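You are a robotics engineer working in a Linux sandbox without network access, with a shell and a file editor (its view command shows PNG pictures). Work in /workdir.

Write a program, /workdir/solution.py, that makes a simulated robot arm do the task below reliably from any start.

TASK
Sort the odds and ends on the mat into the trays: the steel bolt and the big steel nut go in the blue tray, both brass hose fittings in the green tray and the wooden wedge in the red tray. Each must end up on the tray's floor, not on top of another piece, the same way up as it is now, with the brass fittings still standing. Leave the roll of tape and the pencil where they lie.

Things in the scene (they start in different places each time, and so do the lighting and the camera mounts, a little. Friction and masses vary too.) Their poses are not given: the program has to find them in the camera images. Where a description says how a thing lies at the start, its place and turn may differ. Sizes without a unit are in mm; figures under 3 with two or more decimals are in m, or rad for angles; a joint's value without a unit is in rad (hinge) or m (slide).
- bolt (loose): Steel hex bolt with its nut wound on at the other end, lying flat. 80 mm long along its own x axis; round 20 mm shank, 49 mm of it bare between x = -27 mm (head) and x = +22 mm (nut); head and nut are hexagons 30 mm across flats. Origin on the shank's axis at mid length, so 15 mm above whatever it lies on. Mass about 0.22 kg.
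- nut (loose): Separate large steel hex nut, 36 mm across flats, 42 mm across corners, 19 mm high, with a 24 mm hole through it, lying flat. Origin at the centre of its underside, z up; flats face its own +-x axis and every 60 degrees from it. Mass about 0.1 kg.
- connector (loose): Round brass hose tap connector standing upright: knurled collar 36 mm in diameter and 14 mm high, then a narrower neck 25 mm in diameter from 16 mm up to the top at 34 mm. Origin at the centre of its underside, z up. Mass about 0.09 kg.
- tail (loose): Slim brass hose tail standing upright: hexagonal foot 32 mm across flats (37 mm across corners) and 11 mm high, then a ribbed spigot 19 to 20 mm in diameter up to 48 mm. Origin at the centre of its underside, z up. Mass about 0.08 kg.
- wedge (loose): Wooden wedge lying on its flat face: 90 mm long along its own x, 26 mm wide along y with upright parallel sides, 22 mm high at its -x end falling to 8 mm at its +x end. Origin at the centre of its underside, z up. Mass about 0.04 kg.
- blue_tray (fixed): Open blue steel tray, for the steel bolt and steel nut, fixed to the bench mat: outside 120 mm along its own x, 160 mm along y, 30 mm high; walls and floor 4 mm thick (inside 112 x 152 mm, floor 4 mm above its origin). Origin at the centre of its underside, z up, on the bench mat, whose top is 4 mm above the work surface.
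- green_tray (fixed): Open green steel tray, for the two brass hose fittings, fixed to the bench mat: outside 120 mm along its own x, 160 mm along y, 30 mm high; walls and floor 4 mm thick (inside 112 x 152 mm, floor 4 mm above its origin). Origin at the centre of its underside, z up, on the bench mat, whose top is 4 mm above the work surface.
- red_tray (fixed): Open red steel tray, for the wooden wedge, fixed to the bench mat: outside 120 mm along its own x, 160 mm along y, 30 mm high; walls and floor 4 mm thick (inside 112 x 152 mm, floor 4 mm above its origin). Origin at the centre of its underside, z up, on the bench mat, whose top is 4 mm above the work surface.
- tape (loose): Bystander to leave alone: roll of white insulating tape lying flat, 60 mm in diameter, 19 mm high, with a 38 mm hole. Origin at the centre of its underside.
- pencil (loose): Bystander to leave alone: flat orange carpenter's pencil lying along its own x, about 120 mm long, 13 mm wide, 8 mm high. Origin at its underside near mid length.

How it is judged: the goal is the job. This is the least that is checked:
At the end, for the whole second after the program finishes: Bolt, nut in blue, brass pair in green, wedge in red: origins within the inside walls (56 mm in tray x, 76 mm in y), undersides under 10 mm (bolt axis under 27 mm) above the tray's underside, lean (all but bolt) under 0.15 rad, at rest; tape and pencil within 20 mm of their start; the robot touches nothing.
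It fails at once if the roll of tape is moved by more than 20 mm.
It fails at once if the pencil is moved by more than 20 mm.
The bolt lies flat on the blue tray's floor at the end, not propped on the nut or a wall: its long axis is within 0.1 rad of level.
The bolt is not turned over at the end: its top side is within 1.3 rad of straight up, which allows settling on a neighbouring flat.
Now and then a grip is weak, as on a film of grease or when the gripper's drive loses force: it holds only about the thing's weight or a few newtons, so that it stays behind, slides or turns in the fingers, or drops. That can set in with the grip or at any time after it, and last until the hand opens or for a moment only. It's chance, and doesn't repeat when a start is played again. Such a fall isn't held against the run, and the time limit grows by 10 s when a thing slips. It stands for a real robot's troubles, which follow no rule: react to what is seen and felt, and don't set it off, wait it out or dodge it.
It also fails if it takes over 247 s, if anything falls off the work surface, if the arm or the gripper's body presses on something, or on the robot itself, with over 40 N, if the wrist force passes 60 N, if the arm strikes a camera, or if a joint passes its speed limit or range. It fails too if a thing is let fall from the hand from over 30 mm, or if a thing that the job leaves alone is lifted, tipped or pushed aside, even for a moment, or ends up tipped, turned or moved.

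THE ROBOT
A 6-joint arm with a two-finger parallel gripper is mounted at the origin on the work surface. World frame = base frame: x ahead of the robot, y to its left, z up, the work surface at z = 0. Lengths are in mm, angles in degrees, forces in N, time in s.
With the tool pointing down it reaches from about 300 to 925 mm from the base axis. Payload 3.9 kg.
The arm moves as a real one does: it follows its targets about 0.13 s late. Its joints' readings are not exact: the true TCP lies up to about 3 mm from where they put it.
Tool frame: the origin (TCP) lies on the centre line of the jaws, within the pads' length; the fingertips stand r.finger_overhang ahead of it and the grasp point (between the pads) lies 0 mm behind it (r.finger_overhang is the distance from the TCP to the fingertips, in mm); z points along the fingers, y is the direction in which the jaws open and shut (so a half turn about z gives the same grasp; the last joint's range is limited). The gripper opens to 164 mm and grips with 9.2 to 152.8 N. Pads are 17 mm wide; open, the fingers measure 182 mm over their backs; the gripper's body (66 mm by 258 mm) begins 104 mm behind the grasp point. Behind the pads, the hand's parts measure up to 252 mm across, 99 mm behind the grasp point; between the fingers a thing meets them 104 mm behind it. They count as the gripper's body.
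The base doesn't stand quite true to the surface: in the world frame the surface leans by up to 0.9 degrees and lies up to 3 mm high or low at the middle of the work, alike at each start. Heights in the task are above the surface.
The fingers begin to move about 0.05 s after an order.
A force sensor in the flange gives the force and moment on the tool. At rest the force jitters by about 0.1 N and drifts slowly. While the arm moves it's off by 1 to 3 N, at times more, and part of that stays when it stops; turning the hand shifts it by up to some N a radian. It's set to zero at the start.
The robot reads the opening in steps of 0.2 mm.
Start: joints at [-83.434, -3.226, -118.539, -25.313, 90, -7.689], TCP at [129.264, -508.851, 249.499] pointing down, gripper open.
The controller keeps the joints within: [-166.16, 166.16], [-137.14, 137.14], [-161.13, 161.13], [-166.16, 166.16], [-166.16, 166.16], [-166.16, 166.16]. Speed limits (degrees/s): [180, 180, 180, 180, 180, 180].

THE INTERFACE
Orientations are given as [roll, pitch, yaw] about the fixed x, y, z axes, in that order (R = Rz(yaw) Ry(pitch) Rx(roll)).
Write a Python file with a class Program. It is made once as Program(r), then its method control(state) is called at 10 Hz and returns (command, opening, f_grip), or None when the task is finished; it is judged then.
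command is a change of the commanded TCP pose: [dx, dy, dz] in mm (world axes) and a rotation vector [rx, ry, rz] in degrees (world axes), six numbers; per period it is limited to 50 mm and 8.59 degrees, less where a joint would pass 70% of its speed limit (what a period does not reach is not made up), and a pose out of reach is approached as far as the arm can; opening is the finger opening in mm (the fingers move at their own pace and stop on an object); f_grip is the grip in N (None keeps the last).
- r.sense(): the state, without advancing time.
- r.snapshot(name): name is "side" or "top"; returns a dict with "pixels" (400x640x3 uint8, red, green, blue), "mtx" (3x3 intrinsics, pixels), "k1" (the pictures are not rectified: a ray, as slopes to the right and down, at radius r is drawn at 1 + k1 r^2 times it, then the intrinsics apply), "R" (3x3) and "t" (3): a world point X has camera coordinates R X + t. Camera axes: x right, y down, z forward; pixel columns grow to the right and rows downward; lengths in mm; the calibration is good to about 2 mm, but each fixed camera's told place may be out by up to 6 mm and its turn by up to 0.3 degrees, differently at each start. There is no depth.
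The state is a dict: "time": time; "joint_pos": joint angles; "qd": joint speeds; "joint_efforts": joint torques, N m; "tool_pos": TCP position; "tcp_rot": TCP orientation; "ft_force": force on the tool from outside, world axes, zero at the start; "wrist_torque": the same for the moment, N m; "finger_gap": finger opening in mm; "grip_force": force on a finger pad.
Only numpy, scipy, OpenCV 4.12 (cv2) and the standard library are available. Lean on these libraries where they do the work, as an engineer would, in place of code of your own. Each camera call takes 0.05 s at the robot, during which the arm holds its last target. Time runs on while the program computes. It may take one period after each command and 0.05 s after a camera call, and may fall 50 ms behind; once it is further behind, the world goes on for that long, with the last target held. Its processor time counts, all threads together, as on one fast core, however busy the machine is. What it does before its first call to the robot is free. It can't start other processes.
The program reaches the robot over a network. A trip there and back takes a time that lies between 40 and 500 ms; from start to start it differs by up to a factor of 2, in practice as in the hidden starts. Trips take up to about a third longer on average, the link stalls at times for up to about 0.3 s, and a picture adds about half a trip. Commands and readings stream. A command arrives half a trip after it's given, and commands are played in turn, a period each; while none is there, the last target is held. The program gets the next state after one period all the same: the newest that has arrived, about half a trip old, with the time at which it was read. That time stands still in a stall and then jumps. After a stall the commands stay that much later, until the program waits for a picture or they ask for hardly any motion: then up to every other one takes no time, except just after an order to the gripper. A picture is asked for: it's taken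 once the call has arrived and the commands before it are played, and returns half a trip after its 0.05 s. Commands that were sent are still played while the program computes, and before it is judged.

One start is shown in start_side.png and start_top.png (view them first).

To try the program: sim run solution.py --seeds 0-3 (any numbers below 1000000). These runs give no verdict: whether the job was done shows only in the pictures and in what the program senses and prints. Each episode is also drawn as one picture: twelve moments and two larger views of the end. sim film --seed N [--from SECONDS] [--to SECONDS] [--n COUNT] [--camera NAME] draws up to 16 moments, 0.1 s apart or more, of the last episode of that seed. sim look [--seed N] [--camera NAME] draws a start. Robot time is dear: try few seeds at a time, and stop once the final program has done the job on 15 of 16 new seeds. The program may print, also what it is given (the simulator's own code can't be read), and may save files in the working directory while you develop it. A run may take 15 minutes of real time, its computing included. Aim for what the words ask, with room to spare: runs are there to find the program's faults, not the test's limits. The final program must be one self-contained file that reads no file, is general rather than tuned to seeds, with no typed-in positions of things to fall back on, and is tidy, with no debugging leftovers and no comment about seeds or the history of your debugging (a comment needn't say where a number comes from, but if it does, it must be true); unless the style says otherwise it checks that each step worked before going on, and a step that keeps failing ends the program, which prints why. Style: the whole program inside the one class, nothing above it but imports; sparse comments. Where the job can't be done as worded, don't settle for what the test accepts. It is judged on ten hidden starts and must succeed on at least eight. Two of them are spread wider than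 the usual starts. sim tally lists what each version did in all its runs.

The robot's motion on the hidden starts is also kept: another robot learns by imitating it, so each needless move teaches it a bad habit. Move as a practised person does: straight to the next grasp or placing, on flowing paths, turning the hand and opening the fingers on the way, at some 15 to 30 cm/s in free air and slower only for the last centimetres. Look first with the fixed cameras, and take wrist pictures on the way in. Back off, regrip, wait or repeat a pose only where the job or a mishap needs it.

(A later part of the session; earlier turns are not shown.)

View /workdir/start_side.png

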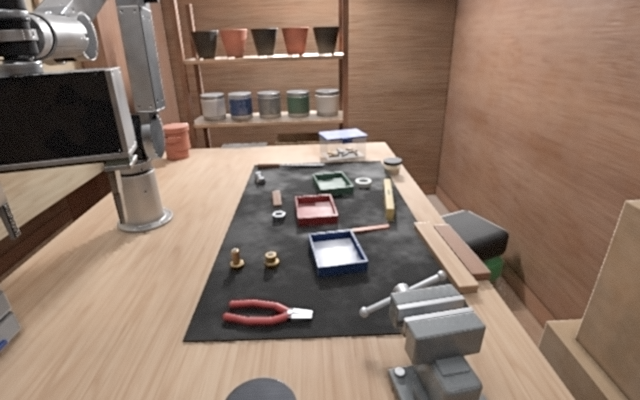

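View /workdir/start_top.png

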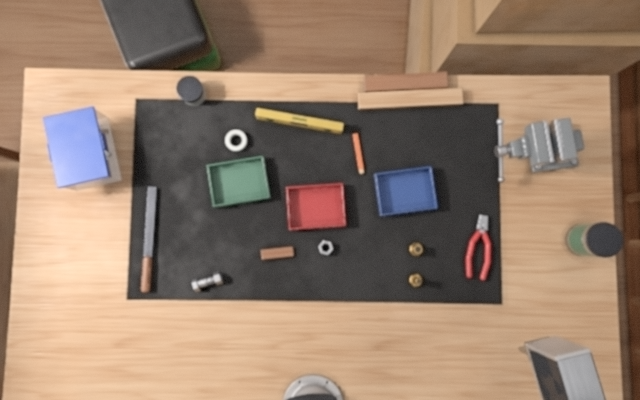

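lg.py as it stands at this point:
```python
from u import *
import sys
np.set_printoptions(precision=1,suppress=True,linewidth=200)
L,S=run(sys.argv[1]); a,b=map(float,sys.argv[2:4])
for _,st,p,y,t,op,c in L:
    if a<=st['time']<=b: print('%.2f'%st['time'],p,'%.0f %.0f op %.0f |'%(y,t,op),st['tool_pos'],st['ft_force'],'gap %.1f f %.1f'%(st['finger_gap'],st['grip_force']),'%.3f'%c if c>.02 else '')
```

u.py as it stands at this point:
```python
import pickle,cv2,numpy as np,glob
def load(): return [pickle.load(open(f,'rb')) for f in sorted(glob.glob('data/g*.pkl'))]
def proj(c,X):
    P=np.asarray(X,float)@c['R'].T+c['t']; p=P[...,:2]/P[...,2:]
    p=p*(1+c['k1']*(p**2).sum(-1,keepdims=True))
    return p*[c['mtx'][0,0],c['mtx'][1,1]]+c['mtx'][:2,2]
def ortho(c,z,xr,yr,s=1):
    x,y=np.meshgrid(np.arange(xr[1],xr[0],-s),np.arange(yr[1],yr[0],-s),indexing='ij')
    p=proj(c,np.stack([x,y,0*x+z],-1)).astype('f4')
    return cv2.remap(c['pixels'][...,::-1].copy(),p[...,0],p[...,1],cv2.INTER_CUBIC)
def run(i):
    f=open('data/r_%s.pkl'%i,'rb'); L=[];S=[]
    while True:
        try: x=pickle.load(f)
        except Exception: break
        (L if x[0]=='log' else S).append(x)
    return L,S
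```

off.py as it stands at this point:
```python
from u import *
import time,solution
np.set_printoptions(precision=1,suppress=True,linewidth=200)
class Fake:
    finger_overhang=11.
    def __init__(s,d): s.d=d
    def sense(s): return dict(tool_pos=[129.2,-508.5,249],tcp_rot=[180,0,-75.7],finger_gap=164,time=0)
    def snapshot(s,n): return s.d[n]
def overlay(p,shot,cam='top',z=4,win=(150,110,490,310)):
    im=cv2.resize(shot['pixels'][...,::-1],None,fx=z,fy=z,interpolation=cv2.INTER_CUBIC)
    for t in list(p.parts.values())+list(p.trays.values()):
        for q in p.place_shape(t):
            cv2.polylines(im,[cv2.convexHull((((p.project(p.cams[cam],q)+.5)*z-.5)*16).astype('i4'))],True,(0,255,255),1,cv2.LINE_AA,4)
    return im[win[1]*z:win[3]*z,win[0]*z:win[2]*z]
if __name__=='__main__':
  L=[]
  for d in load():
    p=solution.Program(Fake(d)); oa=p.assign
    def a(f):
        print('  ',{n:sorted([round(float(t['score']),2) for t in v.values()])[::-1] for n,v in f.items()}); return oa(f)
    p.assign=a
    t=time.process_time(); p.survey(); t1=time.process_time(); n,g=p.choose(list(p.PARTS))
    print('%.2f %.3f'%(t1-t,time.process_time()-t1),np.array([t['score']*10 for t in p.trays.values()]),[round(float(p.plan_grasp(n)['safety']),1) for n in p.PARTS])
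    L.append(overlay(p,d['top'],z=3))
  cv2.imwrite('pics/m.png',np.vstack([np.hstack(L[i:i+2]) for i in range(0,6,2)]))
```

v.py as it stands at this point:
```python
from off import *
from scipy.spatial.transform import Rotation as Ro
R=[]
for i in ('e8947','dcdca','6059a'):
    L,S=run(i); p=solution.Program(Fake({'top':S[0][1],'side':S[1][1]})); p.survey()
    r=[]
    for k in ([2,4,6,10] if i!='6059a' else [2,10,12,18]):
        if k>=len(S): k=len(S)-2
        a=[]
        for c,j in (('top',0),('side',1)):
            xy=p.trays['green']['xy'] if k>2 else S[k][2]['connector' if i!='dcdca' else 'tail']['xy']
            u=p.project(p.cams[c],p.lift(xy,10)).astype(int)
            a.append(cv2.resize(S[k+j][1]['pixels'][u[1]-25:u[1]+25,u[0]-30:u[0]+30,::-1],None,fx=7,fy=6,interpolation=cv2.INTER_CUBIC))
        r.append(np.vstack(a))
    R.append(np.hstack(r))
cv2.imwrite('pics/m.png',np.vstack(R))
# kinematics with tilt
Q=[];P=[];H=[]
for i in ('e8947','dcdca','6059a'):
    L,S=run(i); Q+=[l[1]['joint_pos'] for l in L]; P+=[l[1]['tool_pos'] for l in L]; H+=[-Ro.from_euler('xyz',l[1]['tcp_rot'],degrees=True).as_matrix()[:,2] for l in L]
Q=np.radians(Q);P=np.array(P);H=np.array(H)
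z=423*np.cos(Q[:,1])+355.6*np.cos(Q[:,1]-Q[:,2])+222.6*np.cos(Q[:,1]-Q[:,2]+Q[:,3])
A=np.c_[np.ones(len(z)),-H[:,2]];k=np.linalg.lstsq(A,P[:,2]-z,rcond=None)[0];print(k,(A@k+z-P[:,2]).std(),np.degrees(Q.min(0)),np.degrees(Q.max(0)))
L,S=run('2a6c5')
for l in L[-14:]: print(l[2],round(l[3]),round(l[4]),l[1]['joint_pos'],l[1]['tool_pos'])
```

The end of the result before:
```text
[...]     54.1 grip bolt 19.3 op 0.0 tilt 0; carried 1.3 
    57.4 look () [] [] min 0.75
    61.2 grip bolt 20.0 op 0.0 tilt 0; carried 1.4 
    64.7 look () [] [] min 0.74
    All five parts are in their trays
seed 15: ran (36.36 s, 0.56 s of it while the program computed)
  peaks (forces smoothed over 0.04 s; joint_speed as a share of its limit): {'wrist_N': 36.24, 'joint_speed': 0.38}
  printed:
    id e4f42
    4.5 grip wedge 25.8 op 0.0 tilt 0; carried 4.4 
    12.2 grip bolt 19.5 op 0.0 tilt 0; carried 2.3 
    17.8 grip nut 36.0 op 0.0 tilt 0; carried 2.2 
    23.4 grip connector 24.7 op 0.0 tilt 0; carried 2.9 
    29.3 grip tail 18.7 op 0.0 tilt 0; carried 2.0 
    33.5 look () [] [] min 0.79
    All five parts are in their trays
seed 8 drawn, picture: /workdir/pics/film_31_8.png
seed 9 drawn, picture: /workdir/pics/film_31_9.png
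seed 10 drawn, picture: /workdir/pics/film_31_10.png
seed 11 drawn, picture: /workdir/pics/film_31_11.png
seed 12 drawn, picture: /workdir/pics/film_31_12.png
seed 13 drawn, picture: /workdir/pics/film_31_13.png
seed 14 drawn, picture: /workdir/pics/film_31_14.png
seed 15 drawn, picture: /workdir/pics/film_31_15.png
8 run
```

```bash
cd /workdir; python3 lg.py 48198 31.8 34; cat > f.py <<'E'
from u import *
import sys
np.set_printoptions(precision=1,suppress=True,linewidth=200)
for i in sys.argv[1:]:
    L,S=run(i); print(i)
    for l in L:
        st=l[1]
        if abs(st['ft_force'][2])>7 or np.linalg.norm(st['ft_force'])>13: p=st['tool_pos']; print('  %.2f'%st['time'],p,'h %.1f'%(p[2]-4.16-.00537*p[0]-.00695*p[1]),st['ft_force'],'gap %.1f f %.1f op %.0f'%(st['finger_gap'],st['grip_force'],l[5]))
E
python3 f.py 1b1f5 7e2ed 2bdbc e4f42
cat > v.py <<'E'
from off import *
R=[]
for i in ('7e2ed','2bdbc'):
    L,S=run(i); p=solution.Program(Fake({'top':S[0][1],'side':S[1][1]})); p.survey(); r=[]
    for k in ([2,4,4] if i=='7e2ed' else [6,8,10]):
        p.parts=S[k][2]; a=[]
        for c,j in (('top',0),('side',1)):
            u=p.project(p.cams[c],p.lift(p.trays['blue']['xy'],10)).astype(int)
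            a.append(overlay(p,S[k+j][1],c,8,(u[0]-36,u[1]-28,u[0]+36,u[1]+28)))
        r.append(np.vstack(a))
    R.append(np.hstack(r))
cv2.imwrite('pics/m.png',np.vstack(R))
E
python3 v.py
```

View /workdir/pics/m.png

```text
31.85 [473.3  93.6  72.5] -71 -0 op 0 | [432.  236.1  64.6] [-0.4  1.8  0.1] gap 36.0 f 12.0 
31.98 [480.8  67.3  72.3] -71 -0 op 0 | [437.2 222.5  71.4] [-0.   1.4  0.4] gap 36.0 f 12.0 
32.08 [488.2  41.   72.2] -71 -0 op 0 | [442.6 204.5  72.7] [-0.6  0.8 -0.9] gap 36.0 f 12.0 
32.17 [495.6  14.7  72. ] -71 0 op 0 | [448.1 183.8  72.5] [-0.9  0.7 -0.8] gap 36.0 f 12.0 
32.27 [503.1 -11.5  71.9] -71 0 op 0 | [455.2 158.7  72.4] [-0.3 -0.3 -1.7] gap 36.0 f 12.0 
32.38 [510.5 -37.8  71.7] -71 0 op 0 | [463.3 130.6  72.2] [-1.1 -0.5 -2.4] gap 36.0 f 12.0 
32.47 [518.  -64.1  71.6] -71 0 op 0 | [469.5 106.5  72.1] [-0.4 -0.3 -1.1] gap 36.0 f 12.0 
32.58 [525.4 -90.4  71.5] -71 0 op 0 | [477.6  78.1  72.2] [-0.4 -0.8 -0.6] gap 36.0 f 12.0 
32.67 [ 532.8 -116.6   71.3] -71 0 op 0 | [484.4  54.1  72.1] [-0.3  0.6 -1.2] gap 36.0 f 12.0 
32.68 [ 540.3 -142.9   71.2] -71 0 op 0 | [485.7  49.7  72.1] [-0.4  0.3 -1.2] gap 36.0 f 12.0 
32.88 [ 547.7 -169.2   71. ] -71 0 op 0 | [499.9  -0.6  71.8] [ 0.   0.3 -1.7] gap 36.0 f 12.0 
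32.97 [ 555.1 -195.5   70.9] -71 0 op 0 | [506.8 -24.6  71.7] [ 0.1 -1.3 -1.2] gap 36.0 f 12.0 
33.08 [ 562.6 -221.7   70.7] -71 0 op 0 | [514.5 -51.9  71.6] [-0.4 -0.2 -0.7] gap 36.0 f 12.0 
33.16 [ 570.  -248.    70.6] -71 -0 op 0 | [520.  -71.7  71.4] [-1.8  0.3 -0.5] gap 36.0 f 12.0 
33.27 [ 577.5 -274.3   70.5] -71 -0 op 0 | [527.9 -99.2  71.3] [-0.6  0.9 -1.1] gap 36.0 f 12.0 
33.37 [ 584.9 -300.5   70.3] -71 -0 op 0 | [ 535.3 -125.3   71.2] [-0.7  0.7 -0.5] gap 36.0 f 12.0 
33.48 [ 591.9 -325.3   70.2] -71 -0 op 0 | [ 543.4 -153.7   71. ] [-0.2  0.4 -0.5] gap 36.0 f 12.0 
33.56 [ 597.7 -345.6   69.4] -71 -0 op 0 | [ 549.6 -175.5   70.9] [-0.4  0.6 -1.4] gap 36.0 f 12.0 
33.67 [ 601.7 -359.8   66.2] -71 -0 op 0 | [ 558.3 -206.2   70.7] [-0.5 -0.2 -0.4] gap 36.0 f 12.0 
1b1f5
  4.70 [ 323.3 -310.6   19.7] h 16.0 [-2.8  4.3  7.3] gap 19.5 f 16.0 op 0
  4.78 [ 323.3 -310.6   19.8] h 16.0 [-2.6  4.3  7.1] gap 19.5 f 16.0 op 0
  4.90 [ 323.4 -310.6   19.8] h 16.0 [-2.6  4.3  7.2] gap 19.5 f 16.0 op 0
  4.98 [ 323.3 -310.6   19.8] h 16.0 [-2.8  4.1  7.6] gap 19.5 f 16.0 op 0
  5.10 [ 323.4 -310.6   19.8] h 16.0 [-2.7  4.   7.5] gap 19.5 f 16.0 op 0
  8.08 [701.  -56.8  38.6] h 31.1 [-7.8  4.  31.1] gap 19.5 f 16.0 op 34
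  8.20 [702.3 -57.3  35. ] h 27.4 [-5.9  0.3 30.3] gap 19.5 f 16.0 op 34
  8.29 [702.4 -57.5  33.5] h 26.0 [-5.9  0.2 29.8] gap 19.5 f 16.0 op 34
  20.68 [499.4 229.2  65.8] h 57.3 [12.2  7.   0.4] gap 25.8 f 12.0 op 0
  22.37 [508.7 230.1  79.2] h 70.7 [11.9  5.7  0.4] gap 48.6 f 0.0 op 49
  25.27 [318.  362.3  58.1] h 49.7 [10.4  8.  -0.7] gap 18.7 f 12.0 op 0
  25.45 [320.4 356.2  76.5] h 68.1 [ 9.9  8.5 -0.9] gap 18.7 f 12.0 op 0
  25.77 [335.7 301.3  83.4] h 75.4 [10.1  8.1 -1.5] gap 18.7 f 12.0 op 0
  26.57 [391.2  84.9  82.4] h 75.5 [10.5  8.1 -0.9] gap 18.7 f 12.0 op 0
  31.97 [ 528.1 -118.1   81. ] h 74.8 [10.5  8.3 -1.4] gap 24.7 f 12.0 op 0
  32.08 [ 526.7 -121.6   93.1] h 87.0 [10.8  8.6 -0.5] gap 24.7 f 12.0 op 0
  32.17 [ 523.5 -129.9   99.9] h 93.8 [10.5  8.9 -0.5] gap 24.7 f 12.0 op 0
  32.27 [ 519.1 -143.2  103. ] h 97.1 [11.3  7.6 -0.2] gap 24.7 f 12.0 op 0
  32.37 [ 511.5 -162.4  103.8] h 98.0 [10.6  7.6 -0.8] gap 24.7 f 12.0 op 0
  35.77 [482.7  -5.4  85.4] h 78.7 [9.8 9.  0.9] gap 62.1 f 0.0 op 62
  35.98 [486.1  15.9  74.9] h 68.0 [10.3  8.7  0.6] gap 62.1 f 0.0 op 62
  38.57 [595.8  22.2  72.3] h 64.8 [ 9.9  8.8 -1.5] gap 36.0 f 11.9 op 0
  38.67 [623.1  22.8  72.4] h 64.8 [ 9.9  8.7 -0.9] gap 36.0 f 11.9 op 0
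  38.77 [648.4  23.3  72.4] h 64.6 [10.9  7.8 -1. ] gap 36.0 f 11.9 op 0
  38.87 [669.2  23.8  71.4] h 63.5 [11.3  7.1 -0.3] gap 36.0 f 11.9 op 0
  38.97 [683.8  24.1  68. ] h 60.0 [11.1  8.1  0. ] gap 36.0 f 11.9 op 0
  39.07 [691.6  24.3  61.2] h 53.2 [10.4  8.1 -0.3] gap 36.0 f 11.9 op 0
  39.17 [695.   24.4  52.4] h 44.4 [10.1  8.3 -1.1] gap 36.0 f 11.9 op 50
  40.48 [694.6  24.6  58.1] h 50.1 [10.9  8.   0.3] gap 50.1 f 0.0 op 50
  40.55 [690.1  24.9  65.8] h 57.7 [11.5  7.1  0.6] gap 50.1 f 0.0 op 50
  40.67 [673.4  25.9  72.7] h 64.7 [10.8  7.5 -0. ] gap 50.1 f 0.0 op 50
  40.77 [655.3  27.1  76.1] h 68.3 [11.3  8.1 -0.4] gap 50.1 f 0.0 op 50
  40.88 [629.1  28.8  80.2] h 72.4 [11.5  7.9 -0.3] gap 50.1 f 0.0 op 50
  40.98 [602.4  30.6  84.1] h 76.5 [10.1  8.2 -0.3] gap 50.1 f 0.0 op 50
7e2ed
  13.87 [ 603.  -320.3   38.2] h 33.0 [-7.2  5.1 25.9] gap 19.5 f 16.0 op 34
  13.97 [ 605.7 -322.3   35. ] h 29.8 [-7.   4.6 35.2] gap 19.5 f 16.0 op 34
  14.07 [ 606.  -322.7   31.8] h 26.6 [-7.2  4.  35.1] gap 19.5 f 16.0 op 34
  14.17 [ 606.  -322.8   30.6] h 25.4 [-7.1  4.2 34. ] gap 19.5 f 16.0 op 34
  17.48 [ 418.4 -148.9   19.5] h 14.2 [-2.  -2.5  7. ] gap 25.8 f 12.0 op 0
  17.57 [ 418.4 -148.9   19.5] h 14.2 [-1.9 -2.6  7.5] gap 25.8 f 12.0 op 0
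  17.68 [ 418.4 -148.9   19.5] h 14.1 [-2.  -2.7  7.5] gap 25.8 f 12.0 op 0
  17.77 [ 418.4 -148.8   19.5] h 14.1 [-2.3 -2.7  7.5] gap 25.8 f 12.0 op 0
  17.86 [ 418.4 -148.9   19.5] h 14.2 [-2.  -2.8  7.3] gap 25.8 f 12.0 op 0
2bdbc
  36.42 [605.7 239.6  38.2] h 29.1 [-9.3 -2.1 33.2] gap 19.5 f 16.0 op 34
  36.52 [606.3 239.7  35. ] h 25.9 [-8.6 -2.4 31.9] gap 19.5 f 16.0 op 34
  36.61 [606.3 239.7  33.6] h 24.5 [-8.9 -2.5 32.3] gap 19.5 f 16.0 op 34
  46.52 [379.1 215.8  21.8] h 14.1 [-2.4 -1.1  7. ] gap 36.0 f 11.9 op 0
e4f42
  14.68 [708.7 138.2  34.9] h 25.9 [-15.6  -1.9  28. ] gap 19.5 f 16.0 op 34
  14.78 [711.2 138.5  34.8] h 25.8 [-12.5  -1.1  36.8] gap 19.5 f 16.0 op 34
  14.88 [711.9 138.5  34.3] h 25.4 [-12.   -2.5  34.9] gap 19.5 f 16.0 op 34
  17.88 [498.4  -5.8  20.8] h 14.0 [-6.1 -0.4  7.1] gap 36.0 f 12.0 op 0
  17.97 [498.4  -5.8  20.8] h 14.0 [-6.  -0.2  7.1] gap 36.0 f 12.0 op 0
  18.08 [498.4  -5.8  20.8] h 14.0 [-5.9 -0.4  7.3] gap 36.0 f 12.0 op 0
  18.18 [498.4  -5.8  20.8] h 14.0 [-5.8 -0.5  7.2] gap 36.0 f 12.0 op 0
  23.28 [451.9 171.3  36.8] h 29.0 [-4.6 -1.   7.1] gap 24.7 f 12.0 op 0
  23.38 [451.9 171.3  36.8] h 29.0 [-4.8 -0.9  7.8] gap 24.7 f 12.0 op 0
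  23.48 [451.9 171.3  36.8] h 29.0 [-4.8 -1.5  7.7] gap 24.7 f 12.0 op 0
  23.58 [451.9 171.3  36.8] h 29.0 [-4.6 -0.9  7.6] gap 24.7 f 12.0 op 0
  23.68 [451.9 171.3  36.8] h 29.0 [-4.7 -1.2  7.7] gap 24.7 f 12.0 op 0
  23.78 [451.9 171.3  36.7] h 29.0 [-4.7 -1.2  7.8] gap 24.7 f 12.0 op 0
  29.18 [ 455.6 -189.3   34.3] h 29.0 [-9.5 -8.3  4.2] gap 18.7 f 15.4 op 0
```

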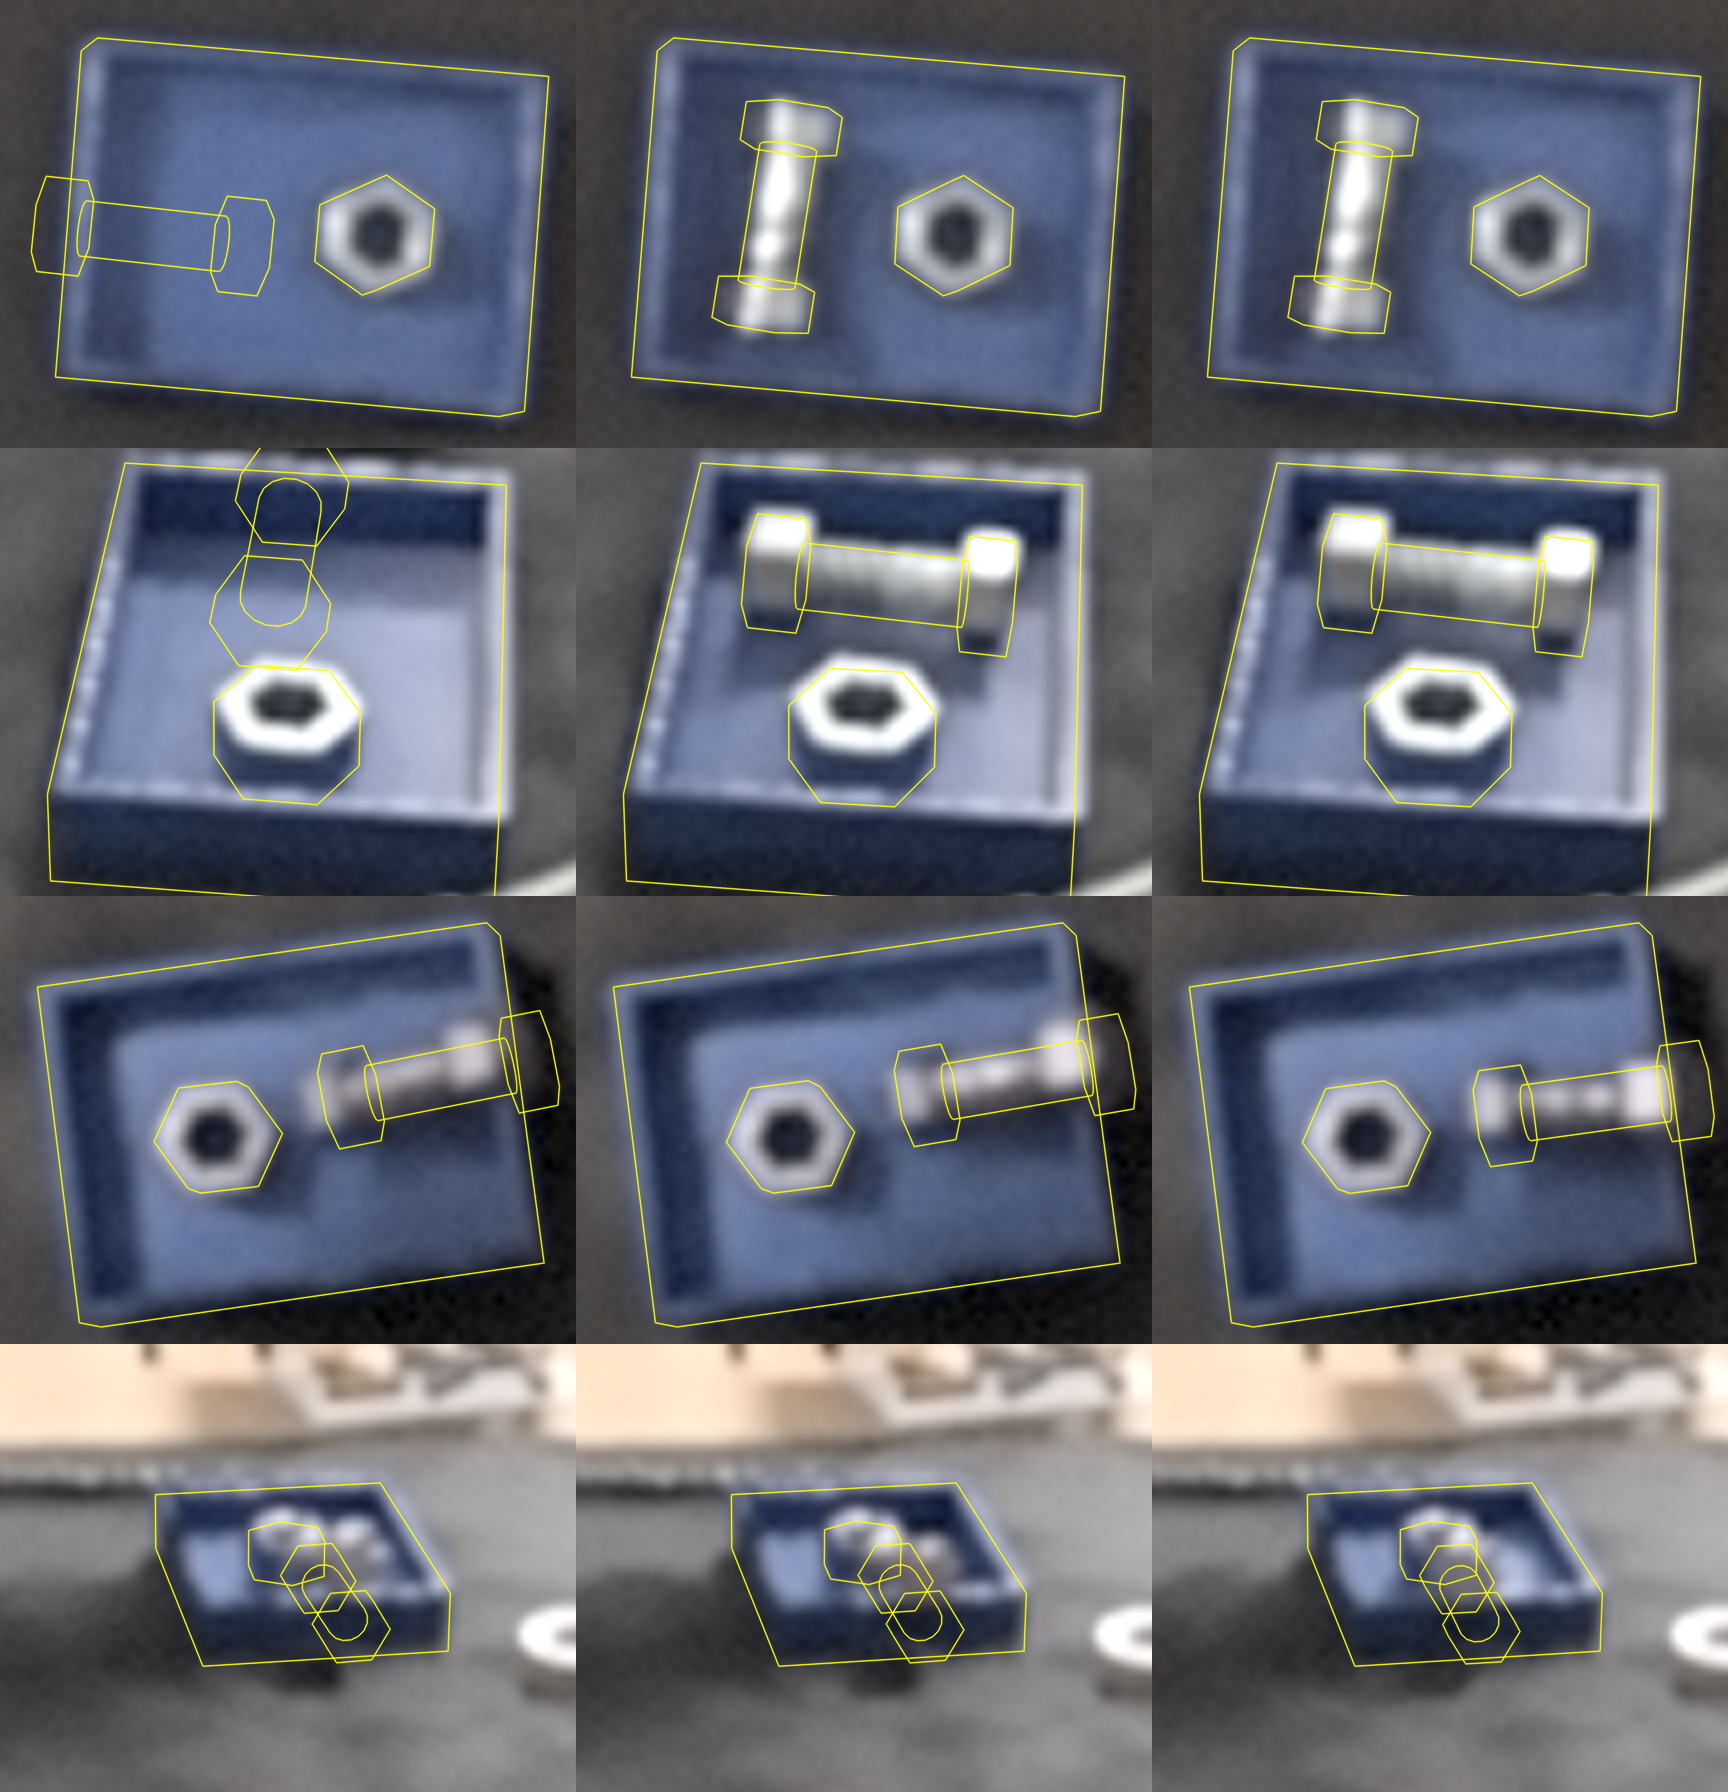

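View /workdir/pics/film_31_10.png

```bash
cd /workdir; python3 f.py 48198; python3 lg.py 48198 20 22.5 | cut -c1-110;  cat > v.py <<'E'
from off import *
L,S=run('48198'); p=solution.Program(Fake({'top':S[0][1],'side':S[1][1]})); p.survey()
print({n:(t['xy'],round(t['yaw'])) for n,t in p.trays.items()})
for a,b in zip(L,L[1:]):
    if a[5]==0 and b[5]>0: print(b[2],b[3])
E
python3 v.py
```

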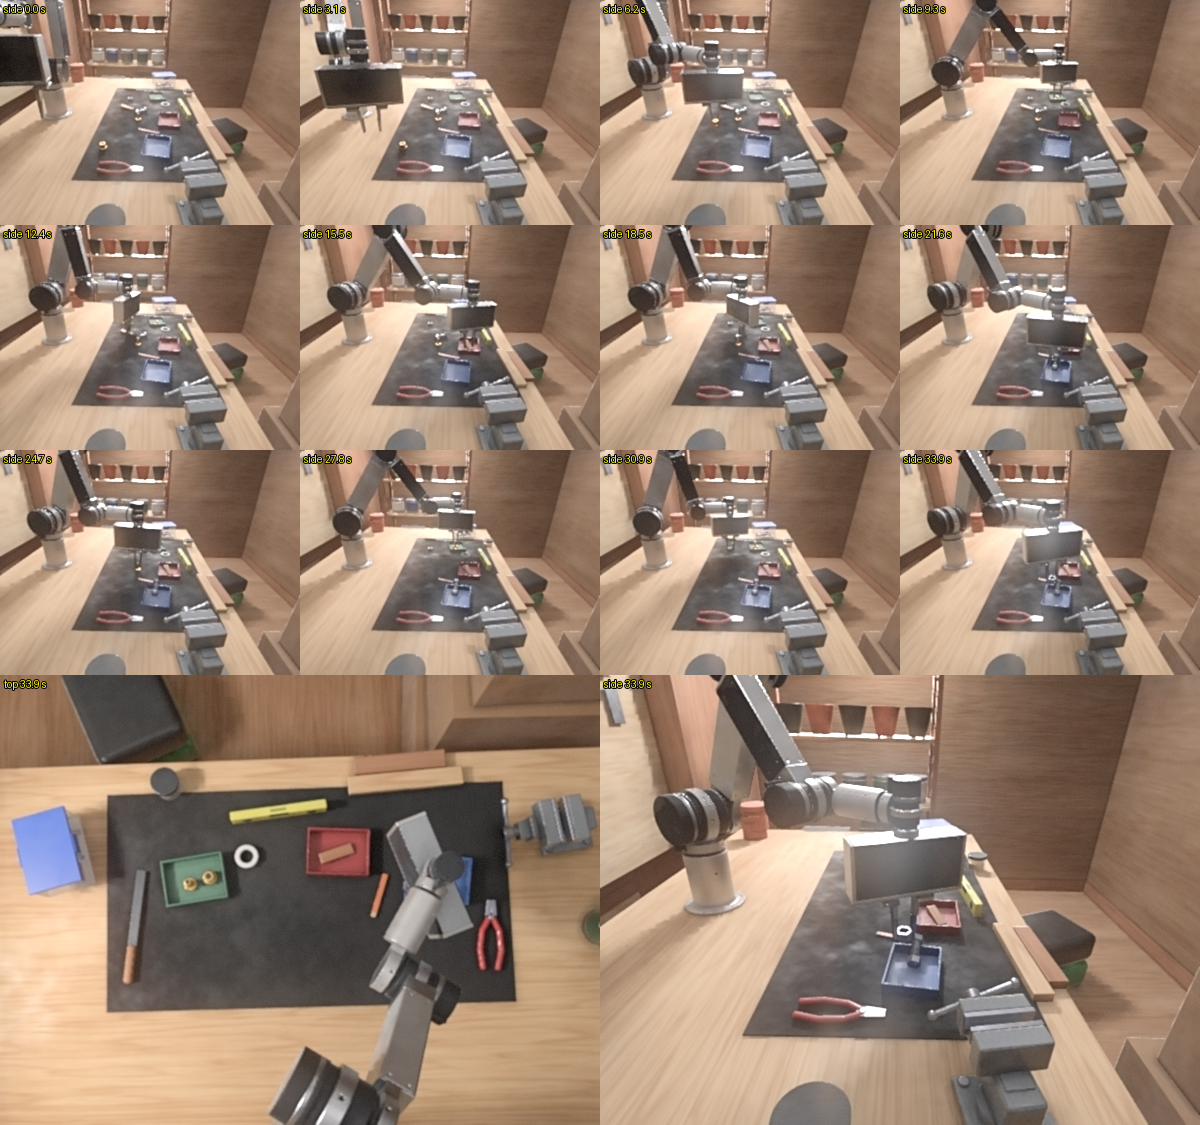

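```text
48198
  12.17 [431.4  91.5  21.2] h 14.1 [-2.5 -1.6  7.2] gap 25.8 f 12.0 op 0
  12.38 [431.4  91.4  21.2] h 14.1 [-2.6 -1.4  7.2] gap 25.8 f 12.0 op 0
  12.47 [431.5  91.4  21.2] h 14.1 [-2.6 -1.3  7.2] gap 25.8 f 12.0 op 0
  21.18 [ 603.1 -289.9   34.5] h 29.1 [-7.   5.2 34.2] gap 19.5 f 16.0 op 34
  21.27 [ 603.8 -290.4   31.6] h 26.2 [-6.7  2.2 32.6] gap 19.5 f 16.0 op 34
  21.37 [ 603.9 -290.4   30.1] h 24.8 [-6.7  2.5 32.3] gap 19.5 f 16.0 op 34
  30.98 [431.2 242.5  22.3] h 14.1 [-3.7 -1.4  7.1] gap 36.0 f 12.0 op 0
  31.07 [431.2 242.5  22.3] h 14.1 [-3.3 -1.2  7.2] gap 36.0 f 12.0 op 0
  31.17 [431.2 242.5  22.3] h 14.1 [-3.3 -1.6  7.1] gap 36.0 f 12.0 op 0
  31.27 [431.2 242.5  22.3] h 14.1 [-3.5 -1.5  7.2] gap 36.0 f 12.0 op 0
20.07 [ 600.1 -286.1   73.5] -98 0 op 0 | [ 567.8 -156.3   85.8] [ 0.1  2.2 -2.8] gap 19.5 f 16.0 
20.18 [ 600.5 -287.9   64. ] -98 0 op 0 | [ 575.  -184.9   85.6] [ 0.6  1.8 -2.6] gap 19.5 f 16.0 
20.27 [ 600.5 -288.    53.2] -98 0 op 0 | [ 581.  -208.9   85.5] [ 1.   2.  -2.7] gap 19.5 f 16.0 
20.38 [ 600.5 -288.    42.7] -98 0 op 0 | [ 587.7 -235.7   85.3] [ 0.8 -0.  -2.7] gap 19.5 f 16.0 
20.48 [ 600.5 -288.    34. ] -98 0 op 0 | [ 592.8 -256.6   84.3] [ 0.7 -1.  -0.9] gap 19.5 f 16.0 
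20.56 [ 600.5 -288.    28.2] -98 -0 op 0 | [ 596.  -269.7   82. ] [-0.  -0.9 -0.5] gap 19.5 f 16.0 
20.67 [ 600.5 -288.    25.5] -98 -0 op 0 | [ 598.2 -280.2   75.8] [ 0.8 -0.5 -1.6] gap 19.5 f 16.0 
20.75 [ 600.5 -288.    25. ] -98 -0 op 0 | [ 599.3 -284.3   69.1] [ 0.7 -0.2 -2.1] gap 19.5 f 16.0 
20.88 [ 600.5 -288.    25. ] -98 -0 op 0 | [ 600.8 -287.2   57.4] [ 0.4 -0.3 -1. ] gap 19.5 f 16.0 
20.97 [ 600.5 -288.    25. ] -98 -0 op 34 | [ 600.8 -287.5   47.7] [ 0.6  2.4 -1. ] gap 19.5 f 16.0 
21.07 [ 600.5 -288.    25. ] -98 -0 op 34 | [ 601.1 -288.1   38.9] [-1.4 -1.4  4. ] gap 19.5 f 16.0 
21.18 [ 600.5 -288.    25. ] -98 -0 op 34 | [ 603.1 -289.9   34.5] [-7.   5.2 34.2] gap 19.5 f 16.0 
21.27 [ 600.5 -288.    26. ] -98 0 op 34 | [ 603.8 -290.4   31.6] [-6.7  2.2 32.6] gap 19.5 f 16.0 0.038
21.37 [ 600.5 -288.    31.3] -98 0 op 34 | [ 603.9 -290.4   30.1] [-6.7  2.5 32.3] gap 19.5 f 16.0 
21.48 [ 600.5 -288.    41.5] -98 0 op 34 | [ 603.2 -289.9   28.7] [1.6 0.6 1. ] gap 21.3 f 0.0 
21.57 [ 600.5 -287.9   54.7] -98 0 op 34 | [ 600.6 -288.2   25.1] [ 0.   0.8 -0. ] gap 31.0 f 0.0 
21.68 [ 600.  -286.7   67.5] -98 0 op 34 | [ 600.5 -288.    24.7] [0.1 0.6 0.7] gap 33.2 f 0.0 
21.77 [ 597.9 -281.6   76.8] -98 0 op 49 | [ 600.4 -287.9   24.6] [0.3 0.5 0.5] gap 33.4 f 0.0 
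21.88 [ 593.4 -270.8   81. ] -98 0 op 49 | [ 599.8 -287.5   24.6] [ 0.4  0.6 -0.7] gap 33.4 f 0.0 
21.98 [ 586.4 -253.9   81.5] -98 0 op 49 | [ 599.  -287.1   28. ] [-0.5  0.4 -1.3] gap 33.6 f 0.0 
22.07 [ 577.2 -232.    81.6] -98 0 op 49 | [ 599.1 -287.1   35.7] [-0.2  0.5 -1.6] gap 33.6 f 0.0 
22.18 [ 567.  -207.4   81.8] -98 0 op 49 | [ 599.7 -287.5   49. ] [ 1.   0.2 -0.4] gap 33.6 f 0.0 
22.27 [ 556.6 -182.4   81.9] -98 0 op 49 | [ 599.5 -287.3   60.9] [ 0.8 -0.6  0.6] gap 34.5 f 0.0 
22.38 [ 546.2 -157.5   82. ] -98 0 op 49 | [ 598.7 -283.8   73.1] [ 0.6 -0.7  1.8] gap 46.0 f 0.0 
22.47 [ 535.8 -132.5   82.1] -98 0 op 49 | [ 595.5 -275.8   78.9] [ 1.4 -1.7  1.3] gap 48.6 f 0.0 
{'red': (array([686.3, -88.3]), -3), 'blue': (array([ 608.6, -343.7]), -8), 'green': (array([625.5, 288.4]), 8)}
[630.6 252.8  43.7] -75.74286885992603
[686.3 -88.3  25.9] -71.86249400978281
[ 600.5 -288.    25. ] -98.05494074181223
[615.1 305.1  43.1] -98.05494074181223
```

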